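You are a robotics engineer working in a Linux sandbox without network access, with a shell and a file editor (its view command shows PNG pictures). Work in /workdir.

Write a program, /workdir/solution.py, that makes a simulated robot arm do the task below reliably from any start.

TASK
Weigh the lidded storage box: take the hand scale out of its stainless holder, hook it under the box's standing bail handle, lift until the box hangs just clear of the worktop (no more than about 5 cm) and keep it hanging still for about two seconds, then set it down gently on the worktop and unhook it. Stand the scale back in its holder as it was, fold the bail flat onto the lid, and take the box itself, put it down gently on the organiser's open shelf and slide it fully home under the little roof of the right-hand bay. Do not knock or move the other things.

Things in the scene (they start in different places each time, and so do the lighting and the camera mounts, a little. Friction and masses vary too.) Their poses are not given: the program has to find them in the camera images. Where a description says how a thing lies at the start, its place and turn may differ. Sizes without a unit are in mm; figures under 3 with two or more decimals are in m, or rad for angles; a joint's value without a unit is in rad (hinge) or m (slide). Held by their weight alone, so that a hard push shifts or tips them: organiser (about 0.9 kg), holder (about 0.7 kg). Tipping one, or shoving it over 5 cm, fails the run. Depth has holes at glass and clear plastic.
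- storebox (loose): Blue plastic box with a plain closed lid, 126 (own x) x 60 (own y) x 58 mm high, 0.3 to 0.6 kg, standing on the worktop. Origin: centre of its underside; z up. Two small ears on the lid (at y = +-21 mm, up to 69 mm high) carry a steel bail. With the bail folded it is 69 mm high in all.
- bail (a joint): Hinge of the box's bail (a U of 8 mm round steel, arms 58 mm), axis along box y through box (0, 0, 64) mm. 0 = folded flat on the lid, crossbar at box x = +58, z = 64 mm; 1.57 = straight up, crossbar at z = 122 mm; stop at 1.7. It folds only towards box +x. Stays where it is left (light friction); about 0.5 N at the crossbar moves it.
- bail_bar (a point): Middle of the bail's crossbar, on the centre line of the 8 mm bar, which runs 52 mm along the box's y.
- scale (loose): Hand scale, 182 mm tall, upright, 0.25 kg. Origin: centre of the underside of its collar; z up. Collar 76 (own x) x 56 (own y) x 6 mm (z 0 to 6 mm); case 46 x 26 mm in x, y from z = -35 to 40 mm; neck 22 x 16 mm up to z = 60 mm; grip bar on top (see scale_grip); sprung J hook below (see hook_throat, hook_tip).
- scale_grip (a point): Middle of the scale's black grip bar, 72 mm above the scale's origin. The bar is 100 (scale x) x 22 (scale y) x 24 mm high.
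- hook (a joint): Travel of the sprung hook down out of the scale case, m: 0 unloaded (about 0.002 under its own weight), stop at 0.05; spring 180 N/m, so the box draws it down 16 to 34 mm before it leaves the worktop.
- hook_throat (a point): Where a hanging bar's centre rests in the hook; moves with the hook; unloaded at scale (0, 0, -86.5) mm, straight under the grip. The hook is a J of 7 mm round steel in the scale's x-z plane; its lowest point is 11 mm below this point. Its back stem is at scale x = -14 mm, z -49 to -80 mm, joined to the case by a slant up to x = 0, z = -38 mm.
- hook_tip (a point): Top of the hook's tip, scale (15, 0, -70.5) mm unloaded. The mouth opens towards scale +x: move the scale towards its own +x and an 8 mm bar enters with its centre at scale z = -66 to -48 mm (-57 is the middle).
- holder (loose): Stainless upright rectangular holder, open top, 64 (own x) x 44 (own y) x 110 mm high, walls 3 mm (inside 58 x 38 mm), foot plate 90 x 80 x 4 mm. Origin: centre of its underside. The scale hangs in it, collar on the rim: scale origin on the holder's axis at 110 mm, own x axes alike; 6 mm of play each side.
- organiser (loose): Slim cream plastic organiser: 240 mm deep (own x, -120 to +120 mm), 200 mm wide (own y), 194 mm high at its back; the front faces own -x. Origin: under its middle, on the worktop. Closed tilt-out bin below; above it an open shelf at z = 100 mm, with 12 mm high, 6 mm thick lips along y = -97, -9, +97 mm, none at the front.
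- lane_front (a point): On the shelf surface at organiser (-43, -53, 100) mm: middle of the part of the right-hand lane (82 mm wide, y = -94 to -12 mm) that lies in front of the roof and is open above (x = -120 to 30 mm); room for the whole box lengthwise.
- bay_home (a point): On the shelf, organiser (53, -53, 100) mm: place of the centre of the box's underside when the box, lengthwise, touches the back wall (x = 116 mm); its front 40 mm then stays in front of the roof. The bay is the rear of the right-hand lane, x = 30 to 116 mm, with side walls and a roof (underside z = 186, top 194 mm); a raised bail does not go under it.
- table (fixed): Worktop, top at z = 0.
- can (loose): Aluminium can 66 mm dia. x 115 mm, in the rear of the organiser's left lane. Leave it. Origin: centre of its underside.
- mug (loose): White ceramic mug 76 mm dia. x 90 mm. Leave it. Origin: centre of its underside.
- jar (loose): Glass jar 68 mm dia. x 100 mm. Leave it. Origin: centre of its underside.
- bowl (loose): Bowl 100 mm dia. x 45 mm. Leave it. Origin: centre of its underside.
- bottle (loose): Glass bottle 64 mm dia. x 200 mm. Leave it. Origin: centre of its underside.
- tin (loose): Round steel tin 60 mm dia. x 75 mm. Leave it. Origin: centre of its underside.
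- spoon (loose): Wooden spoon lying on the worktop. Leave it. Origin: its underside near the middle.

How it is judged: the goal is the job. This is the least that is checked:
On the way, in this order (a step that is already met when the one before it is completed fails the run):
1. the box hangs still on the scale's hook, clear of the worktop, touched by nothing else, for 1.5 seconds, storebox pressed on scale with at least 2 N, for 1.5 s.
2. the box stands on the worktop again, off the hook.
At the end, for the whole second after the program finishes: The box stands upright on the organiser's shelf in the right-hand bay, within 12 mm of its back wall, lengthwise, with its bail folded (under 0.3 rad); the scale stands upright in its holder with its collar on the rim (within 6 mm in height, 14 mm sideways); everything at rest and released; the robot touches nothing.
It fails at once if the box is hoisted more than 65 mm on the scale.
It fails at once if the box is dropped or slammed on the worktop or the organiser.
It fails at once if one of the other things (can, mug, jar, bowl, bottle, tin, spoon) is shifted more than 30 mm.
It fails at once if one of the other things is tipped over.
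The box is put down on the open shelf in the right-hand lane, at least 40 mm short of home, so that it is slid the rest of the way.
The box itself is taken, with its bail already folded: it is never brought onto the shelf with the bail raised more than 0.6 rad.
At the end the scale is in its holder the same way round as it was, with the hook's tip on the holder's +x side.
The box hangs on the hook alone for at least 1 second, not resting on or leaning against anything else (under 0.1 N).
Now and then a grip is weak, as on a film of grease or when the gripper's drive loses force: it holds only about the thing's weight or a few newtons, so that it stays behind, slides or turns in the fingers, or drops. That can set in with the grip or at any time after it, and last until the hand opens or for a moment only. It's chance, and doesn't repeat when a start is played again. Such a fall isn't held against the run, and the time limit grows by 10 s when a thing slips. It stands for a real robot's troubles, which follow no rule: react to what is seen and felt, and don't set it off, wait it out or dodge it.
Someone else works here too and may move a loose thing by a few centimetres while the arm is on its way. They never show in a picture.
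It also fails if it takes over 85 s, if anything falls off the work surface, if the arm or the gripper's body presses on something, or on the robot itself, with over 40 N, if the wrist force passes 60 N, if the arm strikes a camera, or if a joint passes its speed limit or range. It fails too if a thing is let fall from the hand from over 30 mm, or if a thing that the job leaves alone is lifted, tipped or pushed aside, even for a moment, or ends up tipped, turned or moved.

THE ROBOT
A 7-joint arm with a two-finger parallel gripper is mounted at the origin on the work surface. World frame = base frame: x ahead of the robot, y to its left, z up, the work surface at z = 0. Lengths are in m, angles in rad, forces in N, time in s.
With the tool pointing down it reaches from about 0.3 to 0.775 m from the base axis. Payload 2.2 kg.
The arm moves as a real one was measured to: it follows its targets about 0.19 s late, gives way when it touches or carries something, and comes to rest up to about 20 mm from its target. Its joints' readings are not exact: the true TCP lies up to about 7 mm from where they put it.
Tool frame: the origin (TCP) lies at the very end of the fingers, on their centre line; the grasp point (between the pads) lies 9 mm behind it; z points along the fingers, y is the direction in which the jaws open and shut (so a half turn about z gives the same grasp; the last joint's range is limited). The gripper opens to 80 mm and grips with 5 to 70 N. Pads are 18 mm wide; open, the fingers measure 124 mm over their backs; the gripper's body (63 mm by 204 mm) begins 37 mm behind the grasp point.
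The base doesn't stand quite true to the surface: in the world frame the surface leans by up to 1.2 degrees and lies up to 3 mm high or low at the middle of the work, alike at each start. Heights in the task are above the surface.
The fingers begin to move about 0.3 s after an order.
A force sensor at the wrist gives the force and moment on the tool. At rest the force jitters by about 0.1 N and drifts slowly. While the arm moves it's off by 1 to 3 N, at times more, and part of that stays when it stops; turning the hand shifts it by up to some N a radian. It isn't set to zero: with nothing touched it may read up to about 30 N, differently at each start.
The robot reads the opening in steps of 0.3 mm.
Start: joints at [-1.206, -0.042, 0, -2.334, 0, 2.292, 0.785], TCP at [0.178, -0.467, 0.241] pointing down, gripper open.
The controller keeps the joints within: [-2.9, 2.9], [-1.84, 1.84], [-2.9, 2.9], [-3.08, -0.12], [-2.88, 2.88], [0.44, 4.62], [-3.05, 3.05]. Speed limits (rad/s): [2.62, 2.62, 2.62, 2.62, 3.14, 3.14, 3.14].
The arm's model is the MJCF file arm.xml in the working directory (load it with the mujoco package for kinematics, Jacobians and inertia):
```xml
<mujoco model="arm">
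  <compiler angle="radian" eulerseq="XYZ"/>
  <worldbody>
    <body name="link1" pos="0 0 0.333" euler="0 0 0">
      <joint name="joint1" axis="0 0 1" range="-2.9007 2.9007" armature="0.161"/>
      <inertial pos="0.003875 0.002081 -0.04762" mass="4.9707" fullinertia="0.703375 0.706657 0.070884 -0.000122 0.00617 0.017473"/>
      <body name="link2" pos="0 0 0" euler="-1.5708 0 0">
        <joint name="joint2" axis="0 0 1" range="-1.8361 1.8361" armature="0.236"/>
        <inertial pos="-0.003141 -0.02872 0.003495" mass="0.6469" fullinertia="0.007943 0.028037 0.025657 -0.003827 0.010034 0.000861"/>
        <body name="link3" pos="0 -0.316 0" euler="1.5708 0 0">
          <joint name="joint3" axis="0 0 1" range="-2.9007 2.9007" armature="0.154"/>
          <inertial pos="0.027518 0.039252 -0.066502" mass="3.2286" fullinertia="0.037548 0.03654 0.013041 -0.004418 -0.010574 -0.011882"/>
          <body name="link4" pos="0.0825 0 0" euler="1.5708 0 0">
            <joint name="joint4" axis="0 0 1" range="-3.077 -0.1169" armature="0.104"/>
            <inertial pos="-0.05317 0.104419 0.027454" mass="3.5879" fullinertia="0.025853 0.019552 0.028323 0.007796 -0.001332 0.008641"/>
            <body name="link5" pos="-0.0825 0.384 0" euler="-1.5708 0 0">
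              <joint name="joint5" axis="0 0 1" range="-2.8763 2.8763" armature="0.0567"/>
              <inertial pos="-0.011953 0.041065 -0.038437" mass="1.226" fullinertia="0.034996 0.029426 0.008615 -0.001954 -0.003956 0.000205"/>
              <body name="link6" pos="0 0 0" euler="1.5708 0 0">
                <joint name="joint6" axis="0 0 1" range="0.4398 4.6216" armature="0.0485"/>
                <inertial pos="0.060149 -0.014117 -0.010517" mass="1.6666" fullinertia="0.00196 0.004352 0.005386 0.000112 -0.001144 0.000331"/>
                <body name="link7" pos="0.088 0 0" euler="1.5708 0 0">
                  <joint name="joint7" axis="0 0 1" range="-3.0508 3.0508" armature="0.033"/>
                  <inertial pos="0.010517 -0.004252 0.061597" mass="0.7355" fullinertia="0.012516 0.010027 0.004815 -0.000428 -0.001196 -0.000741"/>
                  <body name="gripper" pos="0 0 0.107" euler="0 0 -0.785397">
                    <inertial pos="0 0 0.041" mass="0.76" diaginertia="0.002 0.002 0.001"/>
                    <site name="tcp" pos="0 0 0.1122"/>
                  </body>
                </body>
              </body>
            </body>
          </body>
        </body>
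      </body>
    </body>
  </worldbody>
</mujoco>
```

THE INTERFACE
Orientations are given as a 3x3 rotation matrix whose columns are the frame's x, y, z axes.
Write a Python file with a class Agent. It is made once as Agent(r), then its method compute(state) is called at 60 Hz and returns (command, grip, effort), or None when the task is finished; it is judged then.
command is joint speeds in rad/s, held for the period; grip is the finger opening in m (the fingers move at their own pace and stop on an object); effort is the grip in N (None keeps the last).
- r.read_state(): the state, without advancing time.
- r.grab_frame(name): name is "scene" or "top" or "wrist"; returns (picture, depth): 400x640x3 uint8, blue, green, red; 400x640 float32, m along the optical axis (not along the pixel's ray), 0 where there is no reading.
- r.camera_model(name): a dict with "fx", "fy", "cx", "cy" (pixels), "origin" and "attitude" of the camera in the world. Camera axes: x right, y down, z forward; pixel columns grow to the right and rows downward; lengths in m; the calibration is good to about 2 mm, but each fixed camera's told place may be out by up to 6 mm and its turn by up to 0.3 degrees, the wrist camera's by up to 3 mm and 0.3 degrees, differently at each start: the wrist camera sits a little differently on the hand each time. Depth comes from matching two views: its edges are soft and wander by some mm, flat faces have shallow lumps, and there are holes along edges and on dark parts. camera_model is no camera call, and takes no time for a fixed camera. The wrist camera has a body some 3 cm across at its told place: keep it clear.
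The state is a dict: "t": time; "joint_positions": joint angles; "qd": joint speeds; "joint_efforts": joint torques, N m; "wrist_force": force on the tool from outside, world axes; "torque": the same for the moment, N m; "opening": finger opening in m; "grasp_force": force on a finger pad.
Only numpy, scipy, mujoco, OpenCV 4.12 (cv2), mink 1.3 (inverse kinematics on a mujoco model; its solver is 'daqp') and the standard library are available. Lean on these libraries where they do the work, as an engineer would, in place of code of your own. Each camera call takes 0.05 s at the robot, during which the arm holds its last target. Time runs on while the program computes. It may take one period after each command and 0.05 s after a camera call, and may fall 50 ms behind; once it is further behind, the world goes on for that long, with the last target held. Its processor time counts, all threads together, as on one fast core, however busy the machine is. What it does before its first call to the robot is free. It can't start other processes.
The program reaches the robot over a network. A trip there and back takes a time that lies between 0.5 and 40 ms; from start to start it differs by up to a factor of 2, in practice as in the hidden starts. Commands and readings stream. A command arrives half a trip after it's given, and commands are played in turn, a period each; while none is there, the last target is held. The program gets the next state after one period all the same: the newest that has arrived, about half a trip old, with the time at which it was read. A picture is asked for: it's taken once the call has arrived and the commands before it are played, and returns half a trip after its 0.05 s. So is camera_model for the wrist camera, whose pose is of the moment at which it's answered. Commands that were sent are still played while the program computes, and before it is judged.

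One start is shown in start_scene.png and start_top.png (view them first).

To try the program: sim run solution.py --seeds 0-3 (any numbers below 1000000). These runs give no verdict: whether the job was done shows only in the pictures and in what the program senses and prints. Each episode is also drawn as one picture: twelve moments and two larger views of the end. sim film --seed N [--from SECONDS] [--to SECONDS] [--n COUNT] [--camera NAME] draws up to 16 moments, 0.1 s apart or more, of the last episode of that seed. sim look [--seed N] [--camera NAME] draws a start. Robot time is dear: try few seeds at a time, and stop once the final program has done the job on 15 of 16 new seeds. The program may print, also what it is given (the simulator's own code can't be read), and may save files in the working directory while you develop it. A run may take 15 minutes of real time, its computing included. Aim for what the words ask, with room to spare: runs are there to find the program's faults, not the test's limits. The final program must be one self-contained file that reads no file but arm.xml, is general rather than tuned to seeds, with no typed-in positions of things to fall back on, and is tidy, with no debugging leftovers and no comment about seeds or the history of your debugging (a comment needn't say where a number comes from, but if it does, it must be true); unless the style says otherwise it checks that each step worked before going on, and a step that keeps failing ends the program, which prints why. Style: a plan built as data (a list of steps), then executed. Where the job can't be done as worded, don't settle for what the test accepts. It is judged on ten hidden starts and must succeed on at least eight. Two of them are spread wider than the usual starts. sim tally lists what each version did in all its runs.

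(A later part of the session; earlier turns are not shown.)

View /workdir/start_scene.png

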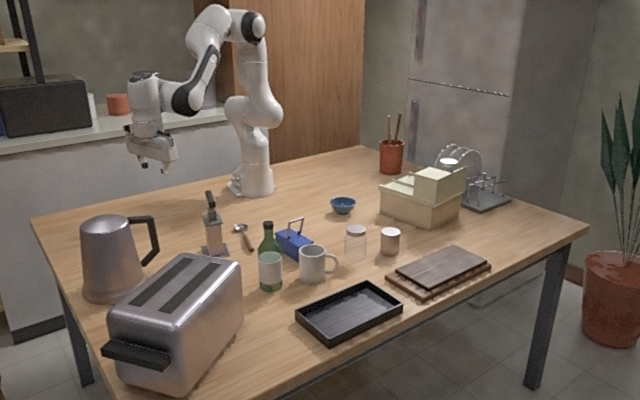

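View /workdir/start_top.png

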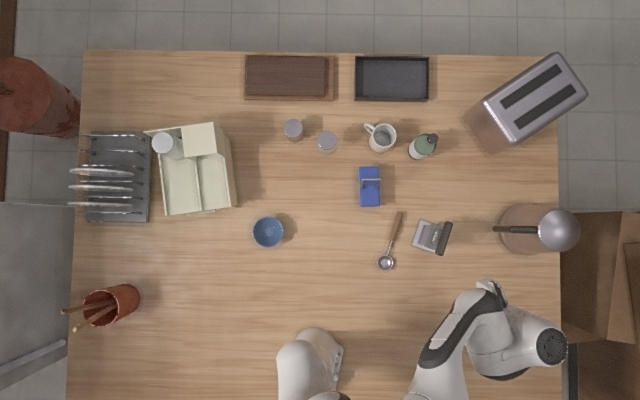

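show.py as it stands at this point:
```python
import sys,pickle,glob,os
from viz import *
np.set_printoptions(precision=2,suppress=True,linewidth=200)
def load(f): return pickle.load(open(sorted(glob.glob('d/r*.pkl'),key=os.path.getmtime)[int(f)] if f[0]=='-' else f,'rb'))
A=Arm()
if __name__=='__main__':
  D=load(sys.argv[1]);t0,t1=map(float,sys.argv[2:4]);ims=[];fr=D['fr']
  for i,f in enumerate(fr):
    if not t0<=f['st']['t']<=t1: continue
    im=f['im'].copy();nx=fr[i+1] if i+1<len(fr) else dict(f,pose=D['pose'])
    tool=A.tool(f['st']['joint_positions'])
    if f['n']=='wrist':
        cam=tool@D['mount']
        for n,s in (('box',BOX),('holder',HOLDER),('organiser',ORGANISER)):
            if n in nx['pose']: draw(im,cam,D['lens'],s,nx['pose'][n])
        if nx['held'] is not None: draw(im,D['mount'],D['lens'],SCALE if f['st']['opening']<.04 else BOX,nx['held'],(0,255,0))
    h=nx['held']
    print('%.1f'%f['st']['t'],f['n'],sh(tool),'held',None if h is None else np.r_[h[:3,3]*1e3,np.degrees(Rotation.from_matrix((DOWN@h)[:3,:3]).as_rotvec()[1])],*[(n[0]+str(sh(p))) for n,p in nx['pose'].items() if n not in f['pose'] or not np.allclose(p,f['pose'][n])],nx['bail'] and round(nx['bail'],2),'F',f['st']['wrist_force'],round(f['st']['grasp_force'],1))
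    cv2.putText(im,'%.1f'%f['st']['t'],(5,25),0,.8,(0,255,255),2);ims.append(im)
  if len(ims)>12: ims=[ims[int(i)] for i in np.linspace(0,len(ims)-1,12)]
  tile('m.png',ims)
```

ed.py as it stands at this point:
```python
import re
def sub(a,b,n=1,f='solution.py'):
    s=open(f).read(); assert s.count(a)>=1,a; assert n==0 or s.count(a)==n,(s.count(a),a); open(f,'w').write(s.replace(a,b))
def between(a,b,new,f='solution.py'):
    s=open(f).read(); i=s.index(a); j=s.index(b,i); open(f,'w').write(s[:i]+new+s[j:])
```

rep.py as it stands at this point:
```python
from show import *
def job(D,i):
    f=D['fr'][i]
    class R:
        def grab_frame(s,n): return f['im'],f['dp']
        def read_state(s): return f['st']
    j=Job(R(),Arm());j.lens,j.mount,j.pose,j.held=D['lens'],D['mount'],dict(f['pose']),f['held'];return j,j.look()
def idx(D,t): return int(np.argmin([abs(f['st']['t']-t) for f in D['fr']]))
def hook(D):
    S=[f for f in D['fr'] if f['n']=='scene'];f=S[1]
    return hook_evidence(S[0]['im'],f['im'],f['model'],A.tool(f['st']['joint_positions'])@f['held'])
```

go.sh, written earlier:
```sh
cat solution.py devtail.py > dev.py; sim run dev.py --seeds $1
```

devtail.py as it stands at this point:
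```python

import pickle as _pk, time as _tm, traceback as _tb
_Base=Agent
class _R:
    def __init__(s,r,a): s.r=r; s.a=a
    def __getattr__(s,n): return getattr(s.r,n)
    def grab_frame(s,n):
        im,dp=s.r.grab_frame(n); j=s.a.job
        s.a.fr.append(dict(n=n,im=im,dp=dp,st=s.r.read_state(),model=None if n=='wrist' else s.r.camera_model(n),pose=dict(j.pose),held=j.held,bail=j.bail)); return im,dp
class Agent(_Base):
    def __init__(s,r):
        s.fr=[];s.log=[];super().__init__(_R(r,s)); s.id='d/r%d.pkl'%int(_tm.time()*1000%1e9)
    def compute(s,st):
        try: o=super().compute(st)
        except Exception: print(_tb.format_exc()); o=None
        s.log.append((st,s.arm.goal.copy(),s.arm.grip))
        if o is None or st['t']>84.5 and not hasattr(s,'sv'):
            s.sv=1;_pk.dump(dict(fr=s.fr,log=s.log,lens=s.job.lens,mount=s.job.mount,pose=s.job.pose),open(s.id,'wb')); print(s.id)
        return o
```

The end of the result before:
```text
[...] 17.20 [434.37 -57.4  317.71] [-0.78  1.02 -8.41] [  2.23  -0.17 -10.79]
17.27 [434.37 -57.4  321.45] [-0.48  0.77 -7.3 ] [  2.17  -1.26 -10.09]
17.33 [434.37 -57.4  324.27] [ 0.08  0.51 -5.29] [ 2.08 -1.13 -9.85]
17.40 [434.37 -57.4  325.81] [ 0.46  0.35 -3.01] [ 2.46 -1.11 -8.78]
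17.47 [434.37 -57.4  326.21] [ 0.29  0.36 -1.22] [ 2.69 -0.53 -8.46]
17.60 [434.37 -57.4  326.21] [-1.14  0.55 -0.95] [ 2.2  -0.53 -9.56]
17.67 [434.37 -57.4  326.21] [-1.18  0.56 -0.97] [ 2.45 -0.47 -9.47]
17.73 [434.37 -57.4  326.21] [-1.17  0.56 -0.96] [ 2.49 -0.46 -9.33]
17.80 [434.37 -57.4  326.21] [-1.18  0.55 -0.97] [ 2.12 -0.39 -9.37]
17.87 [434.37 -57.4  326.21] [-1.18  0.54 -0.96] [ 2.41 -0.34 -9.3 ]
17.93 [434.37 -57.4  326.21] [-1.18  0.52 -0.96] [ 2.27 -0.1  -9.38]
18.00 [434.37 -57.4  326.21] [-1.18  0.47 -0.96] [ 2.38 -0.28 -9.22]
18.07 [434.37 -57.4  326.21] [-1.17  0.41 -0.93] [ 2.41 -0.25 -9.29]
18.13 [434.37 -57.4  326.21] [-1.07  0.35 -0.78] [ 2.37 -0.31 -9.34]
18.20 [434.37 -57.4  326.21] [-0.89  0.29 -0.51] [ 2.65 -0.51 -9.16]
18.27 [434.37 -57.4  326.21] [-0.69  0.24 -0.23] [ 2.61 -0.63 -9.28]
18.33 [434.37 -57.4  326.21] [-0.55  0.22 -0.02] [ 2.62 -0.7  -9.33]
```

```bash
cd /workdir; sh go.sh 1; python3 show.py -1 22 99
```

View /workdir/m.png

```text
seed 1: stopped at 60.51 s: the program stopped with an error, or used up its computing time (60.51 s, 1.57 s of it while the program computed)
  peaks (forces smoothed over 0.04 s; joint_speed as a share of its limit): {'wrist_N': 8.03, 'joint_speed': 0.5}
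  printed:
    Traceback (most recent call last):
      File "/workdir/dev.py", line 939, in compute
        s.sv=1;_pk.dump(dict(fr=s.fr,log=s.log,lens=s.job.lens,mount=s.job.mount,pose=s.job.pose),open(s.id,'wb')); print(s.id)
               ~~~~~~~~^^^^^^^^^^^^^^^^^^^^^^^^^^^^^^^^^^^^^^^^^^^^^^^^^^^^^^^^^^^^^^^^^^^^^^^^^^^^^^^^^^^^^^^^^^^
    OSError: [Errno 27] File too large
      0.5 s  done: survey
      7.2 s  done: take the scale
      9.8 s  done: find the hook's side
     15.2 s  done: hook the bail
    The box weighs about 0.48 kg and hung 22 mm clear.
     20.3 s  done: weigh the box
     25.3 s  done: set down and unhook
     34.1 s  done: return the scale
     42.8 s  done: fold the bail
     47.1 s  done: take the box
     52.9 s  done: put the box on the shelf
    The box is home, 0.2 mm from the back wall as seen.
     60.5 s  done: slide the box home
seed 1 drawn, picture: /workdir/pics/film_4_1.png
1 run
Traceback (most recent call last):
  File "/workdir/show.py", line 7, in <module>
    D=load(sys.argv[1]);t0,t1=map(float,sys.argv[2:4]);ims=[];fr=D['fr']
  File "/workdir/show.py", line 4, in load
    def load(f): return pickle.load(open(sorted(glob.glob('d/r*.pkl'),key=os.path.getmtime)[int(f)] if f[0]=='-' else f,'rb'))
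                        ~~~~~~~~~~~^^^^^^^^^^^^^^^^^^^^^^^^^^^^^^^^^^^^^^^^^^^^^^^^^^^^^^^^^^^^^^^^^^^^^^^^^^^^^^^^^^^^^^^^^^^
_pickle.UnpicklingError: pickle data was truncated
```

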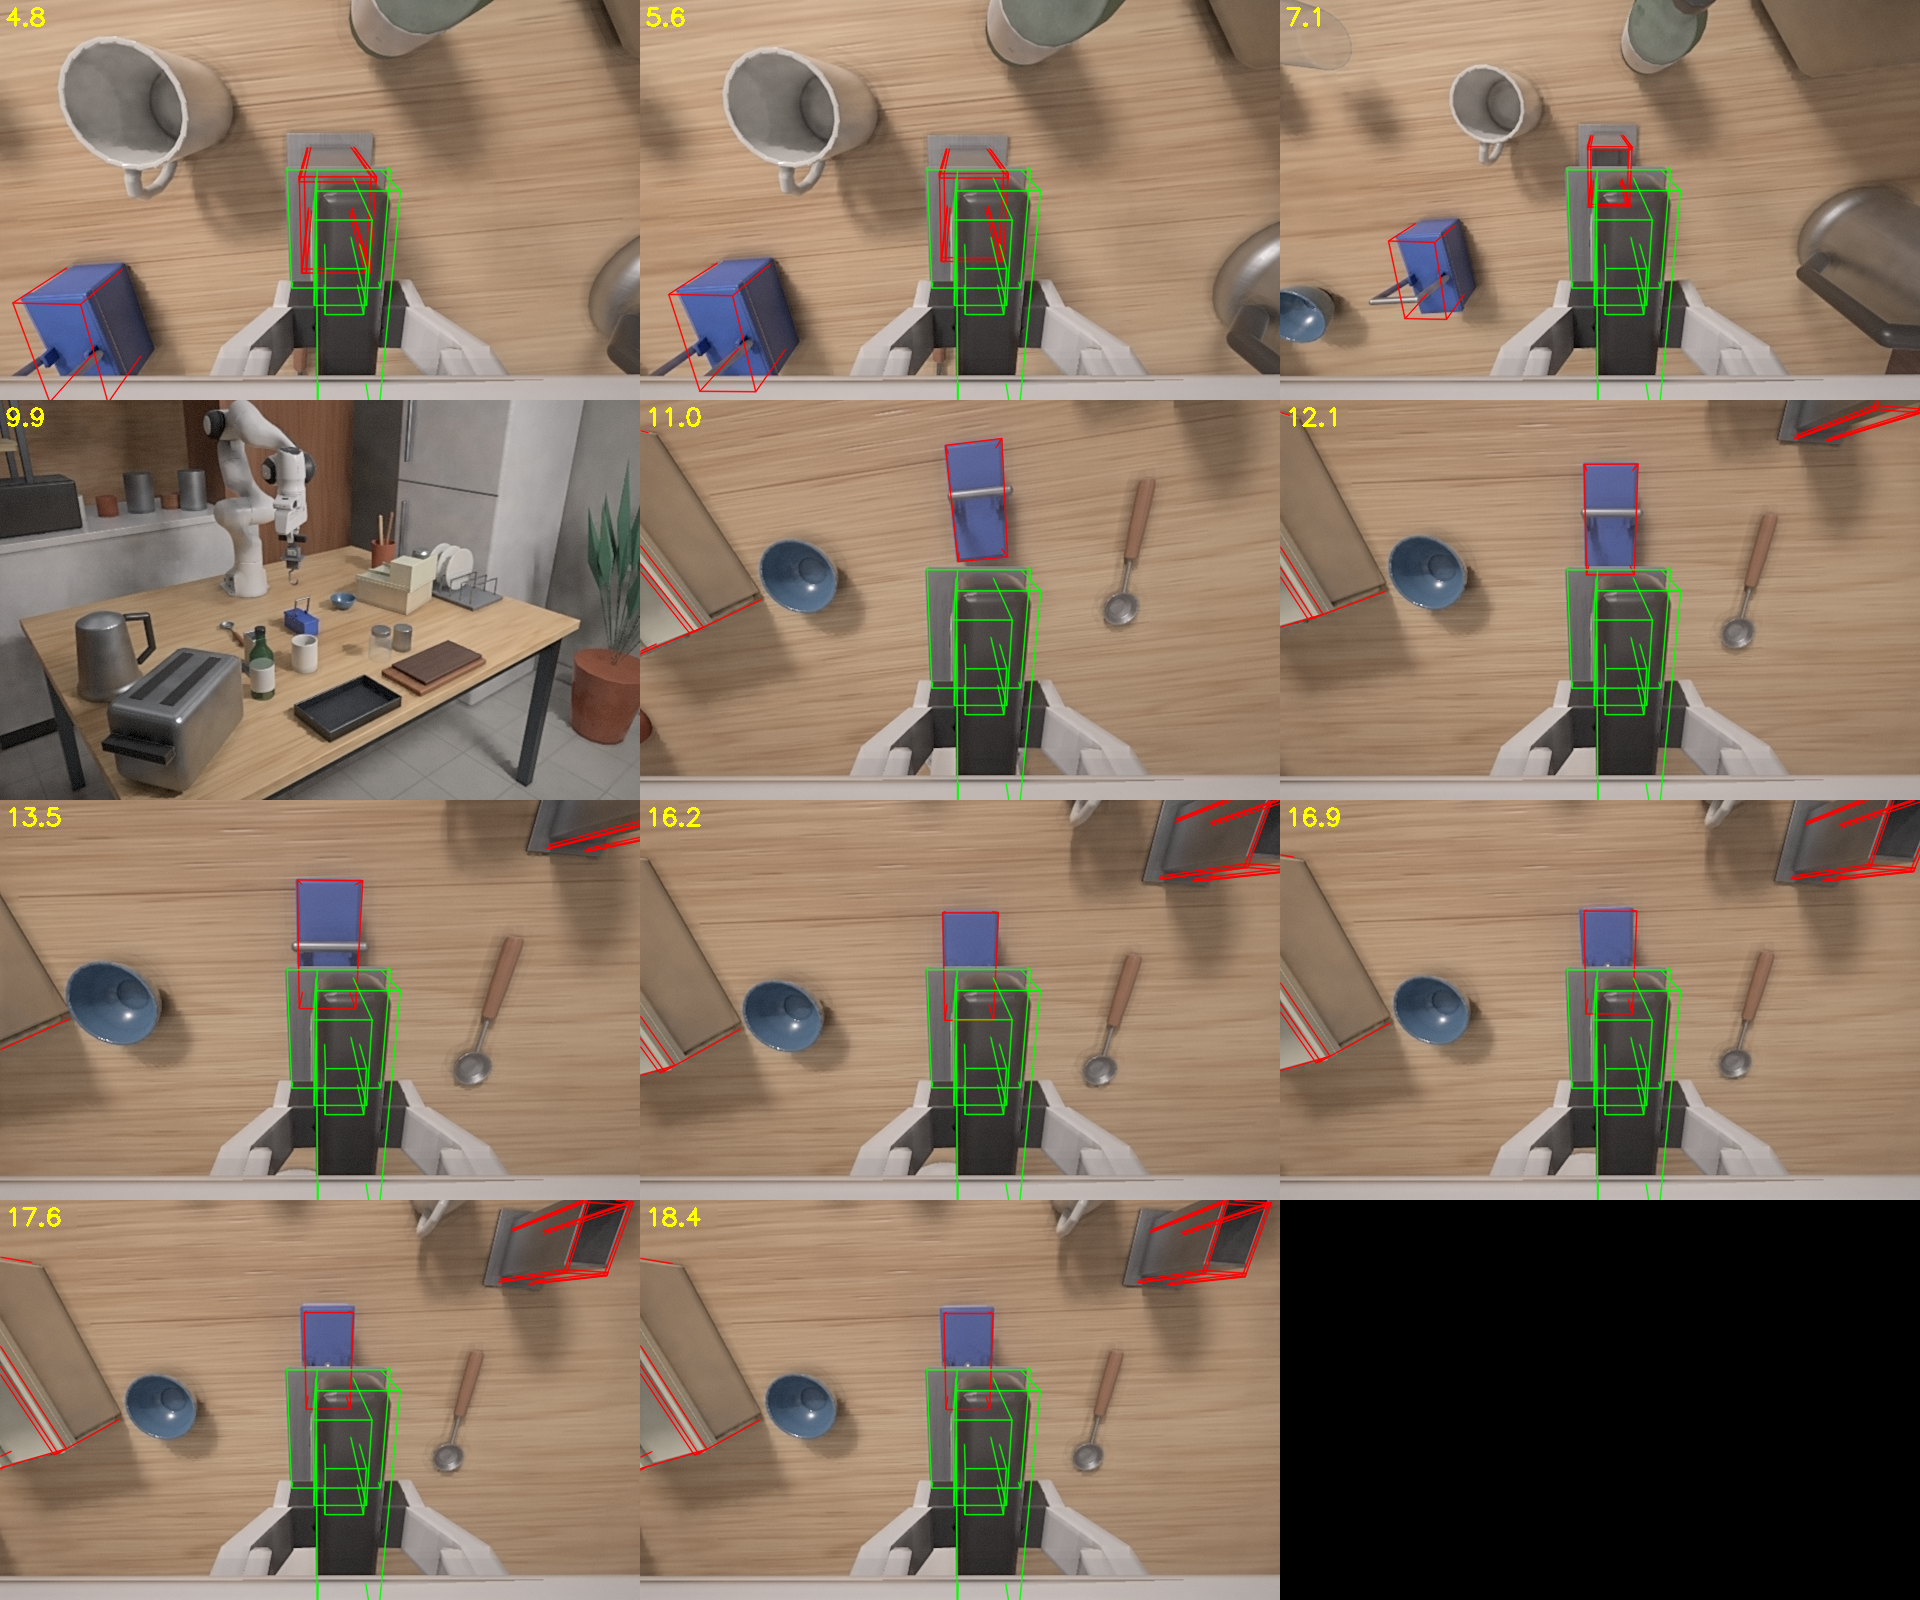

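```bash
cd /workdir; rm $(ls -t d/r*.pkl | head -1); python3 - <<'E'
from ed import *
sub("im=im,dp=dp,st","im=im,dp=np.uint16(np.minimum(dp,6)*10000+.5),st",f='devtail.py')
sub("s.sv=1;_pk.dump(dict(fr=s.fr,","s.sv=1\n            for f in s.fr:\n                if f['im'].ndim==3: f['im']=cv2.imencode('.jpg',f['im'],[1,97])[1]\n            _pk.dump(dict(fr=s.fr[-90:],",f='devtail.py')
between("def load(f)","A=Arm","""def load(f):
    D=pickle.load(open(sorted(glob.glob('d/r*.pkl'),key=os.path.getmtime)[int(f)] if f[0]=='-' else 'd/r%s.pkl'%f,'rb'))
    for f in D['fr']:
        if f['im'].ndim<3: f['im']=cv2.imdecode(f['im'],1);f['dp']=np.float32(f['dp'])/10000
    return D
""",f='show.py')
E
sh go.sh 2-5
```

View /workdir/pics/film_4_1.png

```text
seed 2: ran (65.65 s, 1.5 s of it while the program computed)
  peaks (forces smoothed over 0.04 s; joint_speed as a share of its limit): {'wrist_N': 8.8, 'joint_speed': 0.49}; upsets: ['storebox was moved 19 mm at 37.3 s']
  printed:
      0.4 s  done: survey
      7.1 s  done: take the scale
     10.0 s  done: find the hook's side
     15.7 s  done: hook the bail
    The box weighs about 0.47 kg and hung 24 mm clear.
     21.4 s  done: weigh the box
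     26.7 s  done: set down and unhook
     35.3 s  done: return the scale
     46.7 s  done: fold the bail
     50.4 s  done: take the box
     56.7 s  done: put the box on the shelf
    The box is home, 0.0 mm from the back wall as seen.
     64.1 s  done: slide the box home
    d/r214225518.pkl
seed 3: ran (65.09 s, 1.62 s of it while the program computed)
  peaks (forces smoothed over 0.04 s; joint_speed as a share of its limit): {'wrist_N': 8.42, 'joint_speed': 0.54}; upsets: ['storebox was moved 25 mm at 3.8 s']
  printed:
      0.5 s  done: survey
      8.1 s  done: take the scale
     10.6 s  done: find the hook's side
     16.4 s  done: hook the bail
    The box weighs about 0.51 kg and hung 21 mm clear.
     21.8 s  done: weigh the box
     26.9 s  done: set down and unhook
     35.6 s  done: return the scale
     45.6 s  done: fold the bail
     50.1 s  done: take the box
     56.1 s  done: put the box on the shelf
    The box is home, 0.3 mm from the back wall as seen.
     63.6 s  done: slide the box home
    d/r214225710.pkl
seed 4: ran (64.09 s, 1.61 s of it while the program computed)
  peaks (forces smoothed over 0.04 s; joint_speed as a share of its limit): {'wrist_N': 7.3, 'joint_speed': 0.44}
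  printed:
      0.4 s  done: survey
      7.2 s  done: take the scale
     10.3 s  done: find the hook's side
     14.7 s  done: hook the bail
    The box weighs about 0.40 kg and hung 27 mm clear.
     20.9 s  done: weigh the box
     25.9 s  done: set down and unhook
     34.8 s  done: return the scale
     45.0 s  done: fold the bail
     49.4 s  done: take the box
     55.1 s  done: put the box on the shelf
    The box is home, -0.0 mm from the back wall as seen.
     62.6 s  done: slide the box home
    d/r214225532.pkl
seed 5: ran (10.06 s, 0.44 s of it while the program computed)
  peaks (forces smoothed over 0.04 s; joint_speed as a share of its limit): {'wrist_N': 4.06, 'joint_speed': 0.35}
  printed:
      0.5 s  done: survey
      8.7 s  failed to take the scale: it moved 7 mm and 0.01 rad in the fingers
    Giving up.
    d/r214225572.pkl
seed 2 drawn, picture: /workdir/pics/film_8_2.png
seed 3 drawn, picture: /workdir/pics/film_8_3.png
seed 4 drawn, picture: /workdir/pics/film_8_4.png
seed 5 drawn, picture: /workdir/pics/film_8_5.png
4 run
```

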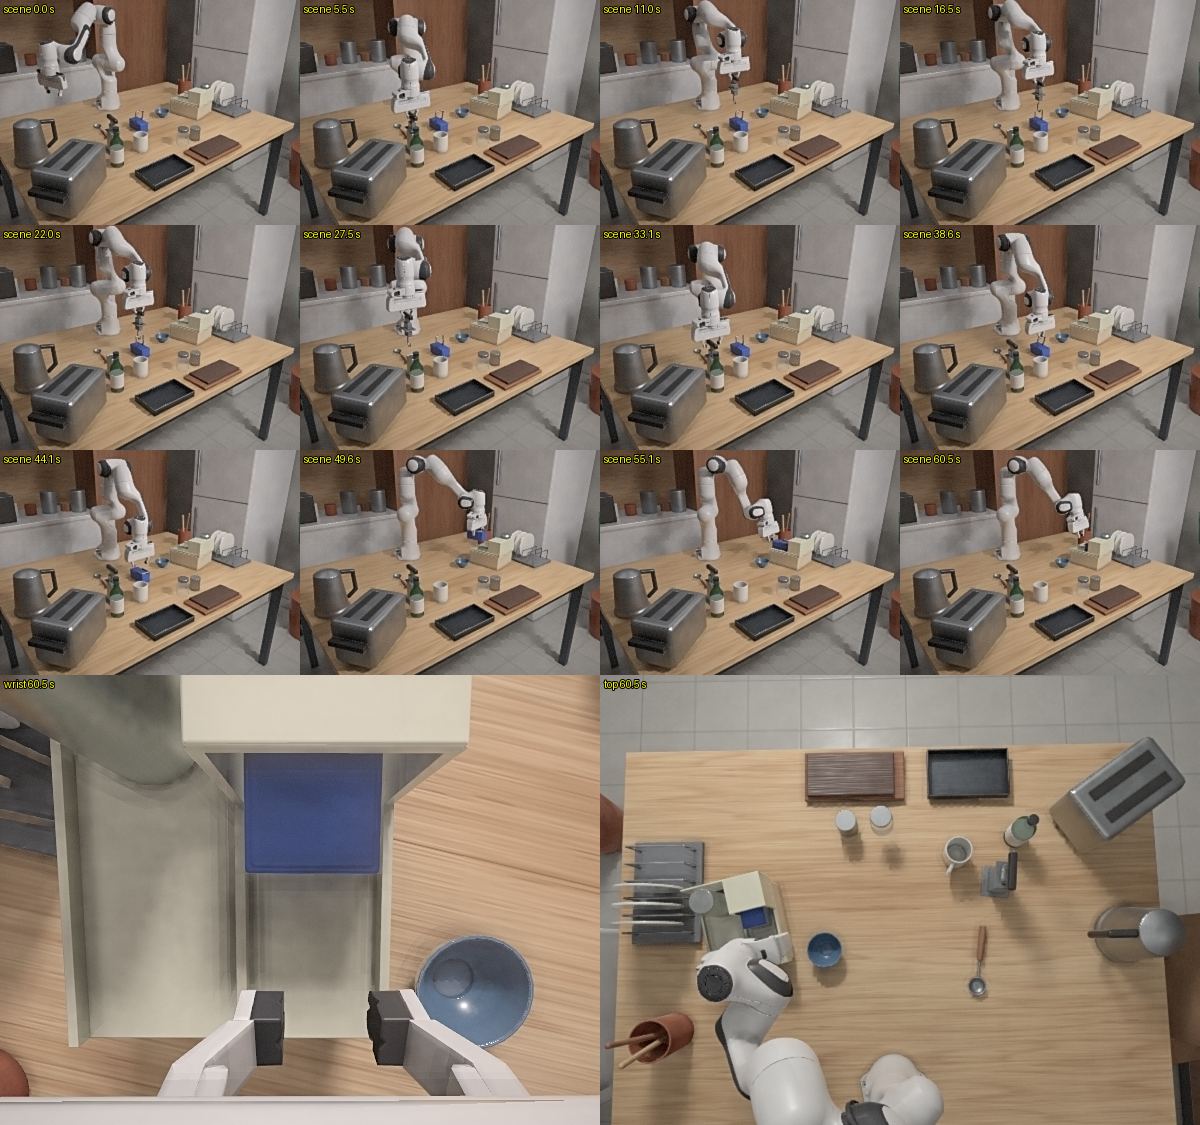

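```bash
cd /workdir; cat > tr.py <<'E'
from show import *
D=load(sys.argv[1]);t0,t1=map(float,sys.argv[2:4])
for st,g,gr in D['log'][::int(sys.argv[4])]:
    if t0<st['t']<t1: print('%.2f'%st['t'],(g[:3,3]*1e3).round(1),((A.tool(st['joint_positions'])-g)[:3,3]*1e3).round(1),st['wrist_force'].round(1),st['torque'].round(2),'%.1f %.1f'%(st['opening']*1e3,st['grasp_force']))
E
python3 show.py 214225572 0 99; python3 tr.py 214225572 5 9 6; python3 show.py 214225518 22 99; python3 - <<'E'
from rep import *
for k in ('214225518','214225710','214225532'): print(hook(load(k)))
E
```

View /workdir/m.png

```text
0.1 scene [ 178.3 -467.   239.   -69.1] held None None F [ 1.17 -6.39 -1.3 ] 0.0
0.1 wrist [ 178.3 -467.   239.   -69.1] held None None F [ 1.24 -6.27 -1.36] 0.0
0.3 top [ 178.3 -467.   239.   -69.1] held None o[514.  408.    2.7  -0. ] b[525.  -10.   -0.1   7.5] h[ 520.  -215.    -1.5   -0. ] None F [ 1.3  -6.33 -1.38] 0.0
2.6 wrist [ 517.4 -217.2  259.5   -0.2] held None h[ 529.5 -225.3    3.8    3.4] None F [-0.46 -8.67 -0.96] 0.0
4.1 wrist [ 526.7 -223.2  214.2    3.3] held [ 0.53  0.   61.1  -0.04] h[ 529.  -224.6    3.9    3.6] None F [-0.48 -8.94 -1.01] 0.0
6.5 wrist [ 525.1 -223.4  174.9    3.8] held [ 0.01  0.71 60.74  0.34] None F [-0.97 -7.98 -0.8 ] 59.8
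7.3 wrist [ 528.5 -224.8  193.7    3.8] held [-0.09  0.57 60.75  0.4 ] None F [-0.56 -9.06 -3.55] 59.8
8.7 wrist [ 522.6 -221.9  298.5    3.7] held [-0.09  0.57 60.75  0.4 ] None F [-0.28 -8.86 -4.06] 60.0
5.03 [ 525.6 -223.2  174.9] [-2.   0.6  1.4] [-0.4 -8.7 -1.3] [-0.55  0.03  0.23] 80.0 0.0
5.12 [ 525.6 -223.2  174.9] [-2.   0.7  1.3] [-0.2 -8.8 -1.2] [-0.54  0.05  0.23] 80.0 0.0
5.22 [ 525.6 -223.2  174.9] [-2.   0.6  1.1] [-0.5 -8.7 -1.1] [-0.54  0.05  0.23] 80.0 0.0
5.33 [ 525.6 -223.2  174.9] [-1.8  0.5  0.8] [-0.1 -8.7 -1.1] [-0.54  0.03  0.23] 80.0 0.0
5.42 [ 525.6 -223.2  174.9] [-1.5  0.3  0.6] [-0.5 -8.9 -1.3] [-0.56  0.04  0.23] 80.0 0.0
5.53 [ 525.6 -223.2  174.9] [-1.2  0.1  0.4] [-0.3 -8.8 -1.5] [-0.56  0.04  0.23] 80.0 0.0
5.62 [ 525.6 -223.2  174.9] [-1.   0.   0.3] [-0.3 -9.  -1.5] [-0.57  0.04  0.23] 80.0 0.0
5.72 [ 525.6 -223.2  174.9] [-0.9 -0.   0.3] [-0.2 -8.8 -1.5] [-0.56  0.03  0.23] 80.0 0.0
5.83 [ 525.6 -223.2  174.9] [-0.8 -0.   0.3] [-0.2 -8.9 -1.3] [-0.56  0.03  0.22] 75.3 0.0
5.92 [ 525.6 -223.2  174.9] [-0.8 -0.   0.3] [-0.2 -9.  -1.4] [-0.56  0.03  0.23] 65.8 0.0
6.03 [ 525.6 -223.2  174.9] [-0.8 -0.1  0.3] [-0.4 -8.9 -1.4] [-0.56  0.03  0.23] 55.9 0.0
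6.12 [ 525.6 -223.2  174.9] [-0.7 -0.1  0.3] [-0.2 -9.  -1.3] [-0.56  0.03  0.22] 46.1 0.0
6.22 [ 525.6 -223.2  174.9] [-0.7 -0.1  0.3] [-0.2 -9.1 -1.4] [-0.56  0.03  0.23] 35.9 0.0
6.33 [ 525.6 -223.2  174.9] [-0.6 -0.2  0.2] [-0.4 -8.8 -1.3] [-0.56  0.03  0.23] 26.1 0.0
6.42 [ 525.6 -223.2  174.9] [-0.5 -0.1  0.1] [-0.7 -8.3 -1.6] [-0.47  0.19  0.23] 21.7 59.8
6.59 [ 525.6 -223.2  175.3] [-0.5 -0.1 -0.3] [-1.2 -7.8 -0.6] [-0.37  0.22  0.23] 21.7 59.8
6.69 [ 525.4 -223.   179.4] [-0.3 -0.3 -4.4] [-1.2 -7.9 -1.7] [-0.37  0.26  0.23] 21.7 59.8
6.79 [ 525.1 -222.7  186.7] [  0.6  -0.9 -11. ] [-0.7 -8.9 -4.8] [-0.54  0.07  0.22] 21.7 59.8
6.89 [ 524.9 -222.5  192.8] [  2.5  -1.9 -13.8] [-0.4 -8.4 -4.7] [-0.55  0.05  0.24] 21.7 59.8
6.99 [ 524.8 -222.4  194.6] [  3.6  -2.4 -10.8] [-0.2 -8.3 -4.1] [-0.57  0.03  0.23] 21.7 59.8
7.09 [ 524.8 -222.4  194.6] [ 2.9 -2.1 -7.2] [-1.3 -8.8 -3.8] [-0.55  0.12  0.24] 21.7 59.8
7.19 [ 524.8 -222.4  194.6] [ 3.  -2.2 -3.8] [-0.7 -8.6 -3.4] [-0.57  0.05  0.24] 21.7 59.8
7.36 [ 524.8 -222.4  195.4] [ 3.8 -2.4 -0.6] [-0.7 -8.6 -3.7] [-0.55  0.09  0.23] 21.7 59.8
7.46 [ 524.7 -222.3  201.7] [ 3.2 -2.  -6.4] [-0.2 -9.4 -4.5] [-0.59  0.04  0.23] 22.0 22.3
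7.56 [ 524.4 -222.2  215.8] [  0.8  -0.9 -16.4] [-0.8 -8.6 -5.4] [-0.52  0.1   0.24] 21.7 60.0
7.66 [ 524.  -222.1  236.1] [ -0.8  -0.2 -24.4] [-1.1 -8.3 -5.5] [-0.53  0.1   0.23] 21.7 60.0
7.76 [ 523.6 -221.9  258.6] [ -0.2  -0.3 -26.7] [-0.2 -8.1 -4.9] [-0.55  0.06  0.23] 21.7 60.0
7.86 [ 523.2 -221.8  278.8] [  0.6  -0.6 -23.3] [-0.3 -9.1 -3.8] [-0.55  0.05  0.22] 21.7 60.0
7.96 [ 522.9 -221.7  292.7] [  0.5  -0.6 -15.9] [-0.4 -8.7 -3.1] [-0.54  0.05  0.23] 21.7 60.0
8.06 [ 522.8 -221.7  298.8] [ 0.6 -0.6 -7.7] [ 0.2 -8.2 -2.1] [-0.55  0.07  0.23] 21.7 60.0
8.16 [ 522.8 -221.7  299.6] [ 0.7 -0.7 -3. ] [-0.7 -8.6 -3. ] [-0.52  0.09  0.23] 21.7 60.0
8.26 [ 522.8 -221.7  299.6] [ 0.4 -0.6 -2.8] [-0.7 -8.1 -3.9] [-0.52  0.12  0.23] 21.7 60.0
8.36 [ 522.8 -221.7  299.6] [ 0.3 -0.5 -2.7] [-0.5 -8.5 -3.9] [-0.54  0.07  0.23] 21.7 60.0
8.46 [ 522.8 -221.7  299.6] [ 0.3 -0.5 -2.4] [-0.4 -8.5 -4.2] [-0.54  0.07  0.22] 21.7 60.0
8.56 [ 522.8 -221.7  299.6] [ 0.2 -0.4 -1.8] [-0.3 -8.2 -4. ] [-0.54  0.06  0.22] 21.7 60.0
24.1 wrist [572.2  45.1 247.5 -10.4] held [-0.11  0.32 60.46  0.22] 1.42 F [-0.25 -0.58 -9.81] 59.9
26.7 wrist [517.1  56.3 310.1 -10.6] held [-0.08  0.39 60.46  0.15] b[586.1  46.6   6.5 -10. ] 1.59 F [ -0.81  -1.03 -10.35] 59.9
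30.2 wrist [ 449.6 -463.9  298.4   15.6] held [-0.09  0.38 60.48  0.14] h[ 497.4 -456.7    2.5   15.4] 1.59 F [ -1.03   0.11 -10.  ] 59.9
30.9 wrist [ 474.  -457.7  296.8   15.8] held None h[ 497.6 -459.5    2.    15.8] 1.59 F [-0.79 -0.17 -9.95] 59.9
35.3 wrist [ 494.3 -455.6  241.7   15.8] held None h[ 498.7 -460.5    2.5   15.8] 1.59 F [-0.53 -0.05 -7.84] 0.0
38.2 wrist [553.4  51.7 200.7  -9.9] held None b[602.2  38.6   6.7  -9.6] 1.62 F [-0.52 -0.47 -7.32] 0.0
39.5 wrist [567.8  43.8 171.9  -9.8] held None b[601.6  38.5   6.3  -9.4] 1.62 F [-0.23 -0.71 -7.5 ] 0.0
41.8 wrist [602.6  38.1 116.5  -9.9] held None b[600.9  38.6   5.8  -9.5] 1.27 F [-0.93 -0.5  -8.15] 0.2
46.7 wrist [599.   39.4 119.9  -9.5] held None b[602.3  38.4   6.   -9.6] 0.0 F [-0.08 -0.47 -8.01] 0.0
47.7 wrist [582.7  41.5 105.8  -9.7] held [15.98  0.   39.9  -0.09] b[601.   39.2   6.2  -9.5] 0.0 F [-0.43 -0.41 -7.8 ] 0.0
49.3 wrist [584.4  42.1  45.8  -9.6] held [14.22  0.   39.95 -0.1 ] 0.0 F [-0.51 -0.51 -7.18] 60.0
50.4 wrist [586.9  42.   60.6  -9.6] held [14.1   1.66 39.99  0.01] 0.0 F [ -0.43  -0.32 -11.86] 60.0
53.4 wrist [359.8 287.7 224.6  -7.4] held [14.02  1.16 39.94  0.02] o[471.8 328.    8.8  -6.1] 0.0 F [ -0.19  -0.16 -12.14] 60.0
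54.3 wrist [402.5 280.9 187.7  -6.4] held None o[471.2 327.    8.2  -6. ] b[416.8 278.6 106.7  -5.9] 0.0 F [ -0.44  -0.59 -11.93] 60.0
58.3 wrist [325.4 286.  204.6  -6. ] held None o[468.3 331.3   9.1  -5.7] b[415.3 283.8 107.8  -5.5] 0.0 F [-0.9  -0.32 -7.73] 0.0
62.0 wrist [432.9 279.9 135.5  -6. ] held None o[485.8 326.5   8.1  -5.3] b[484.8 274.5 107.7  -6. ] 0.0 F [-2.61  0.27 -8.47] 0.9
64.1 wrist [418.1 276.6 196.4  -5.4] held None o[468.4 328.1   8.2  -5.8] b[514.1 271.9 108.6  -5.6] 0.0 F [-0.7  -0.32 -7.93] 0.0
0.27868623
0.23779875
0.38260406
```

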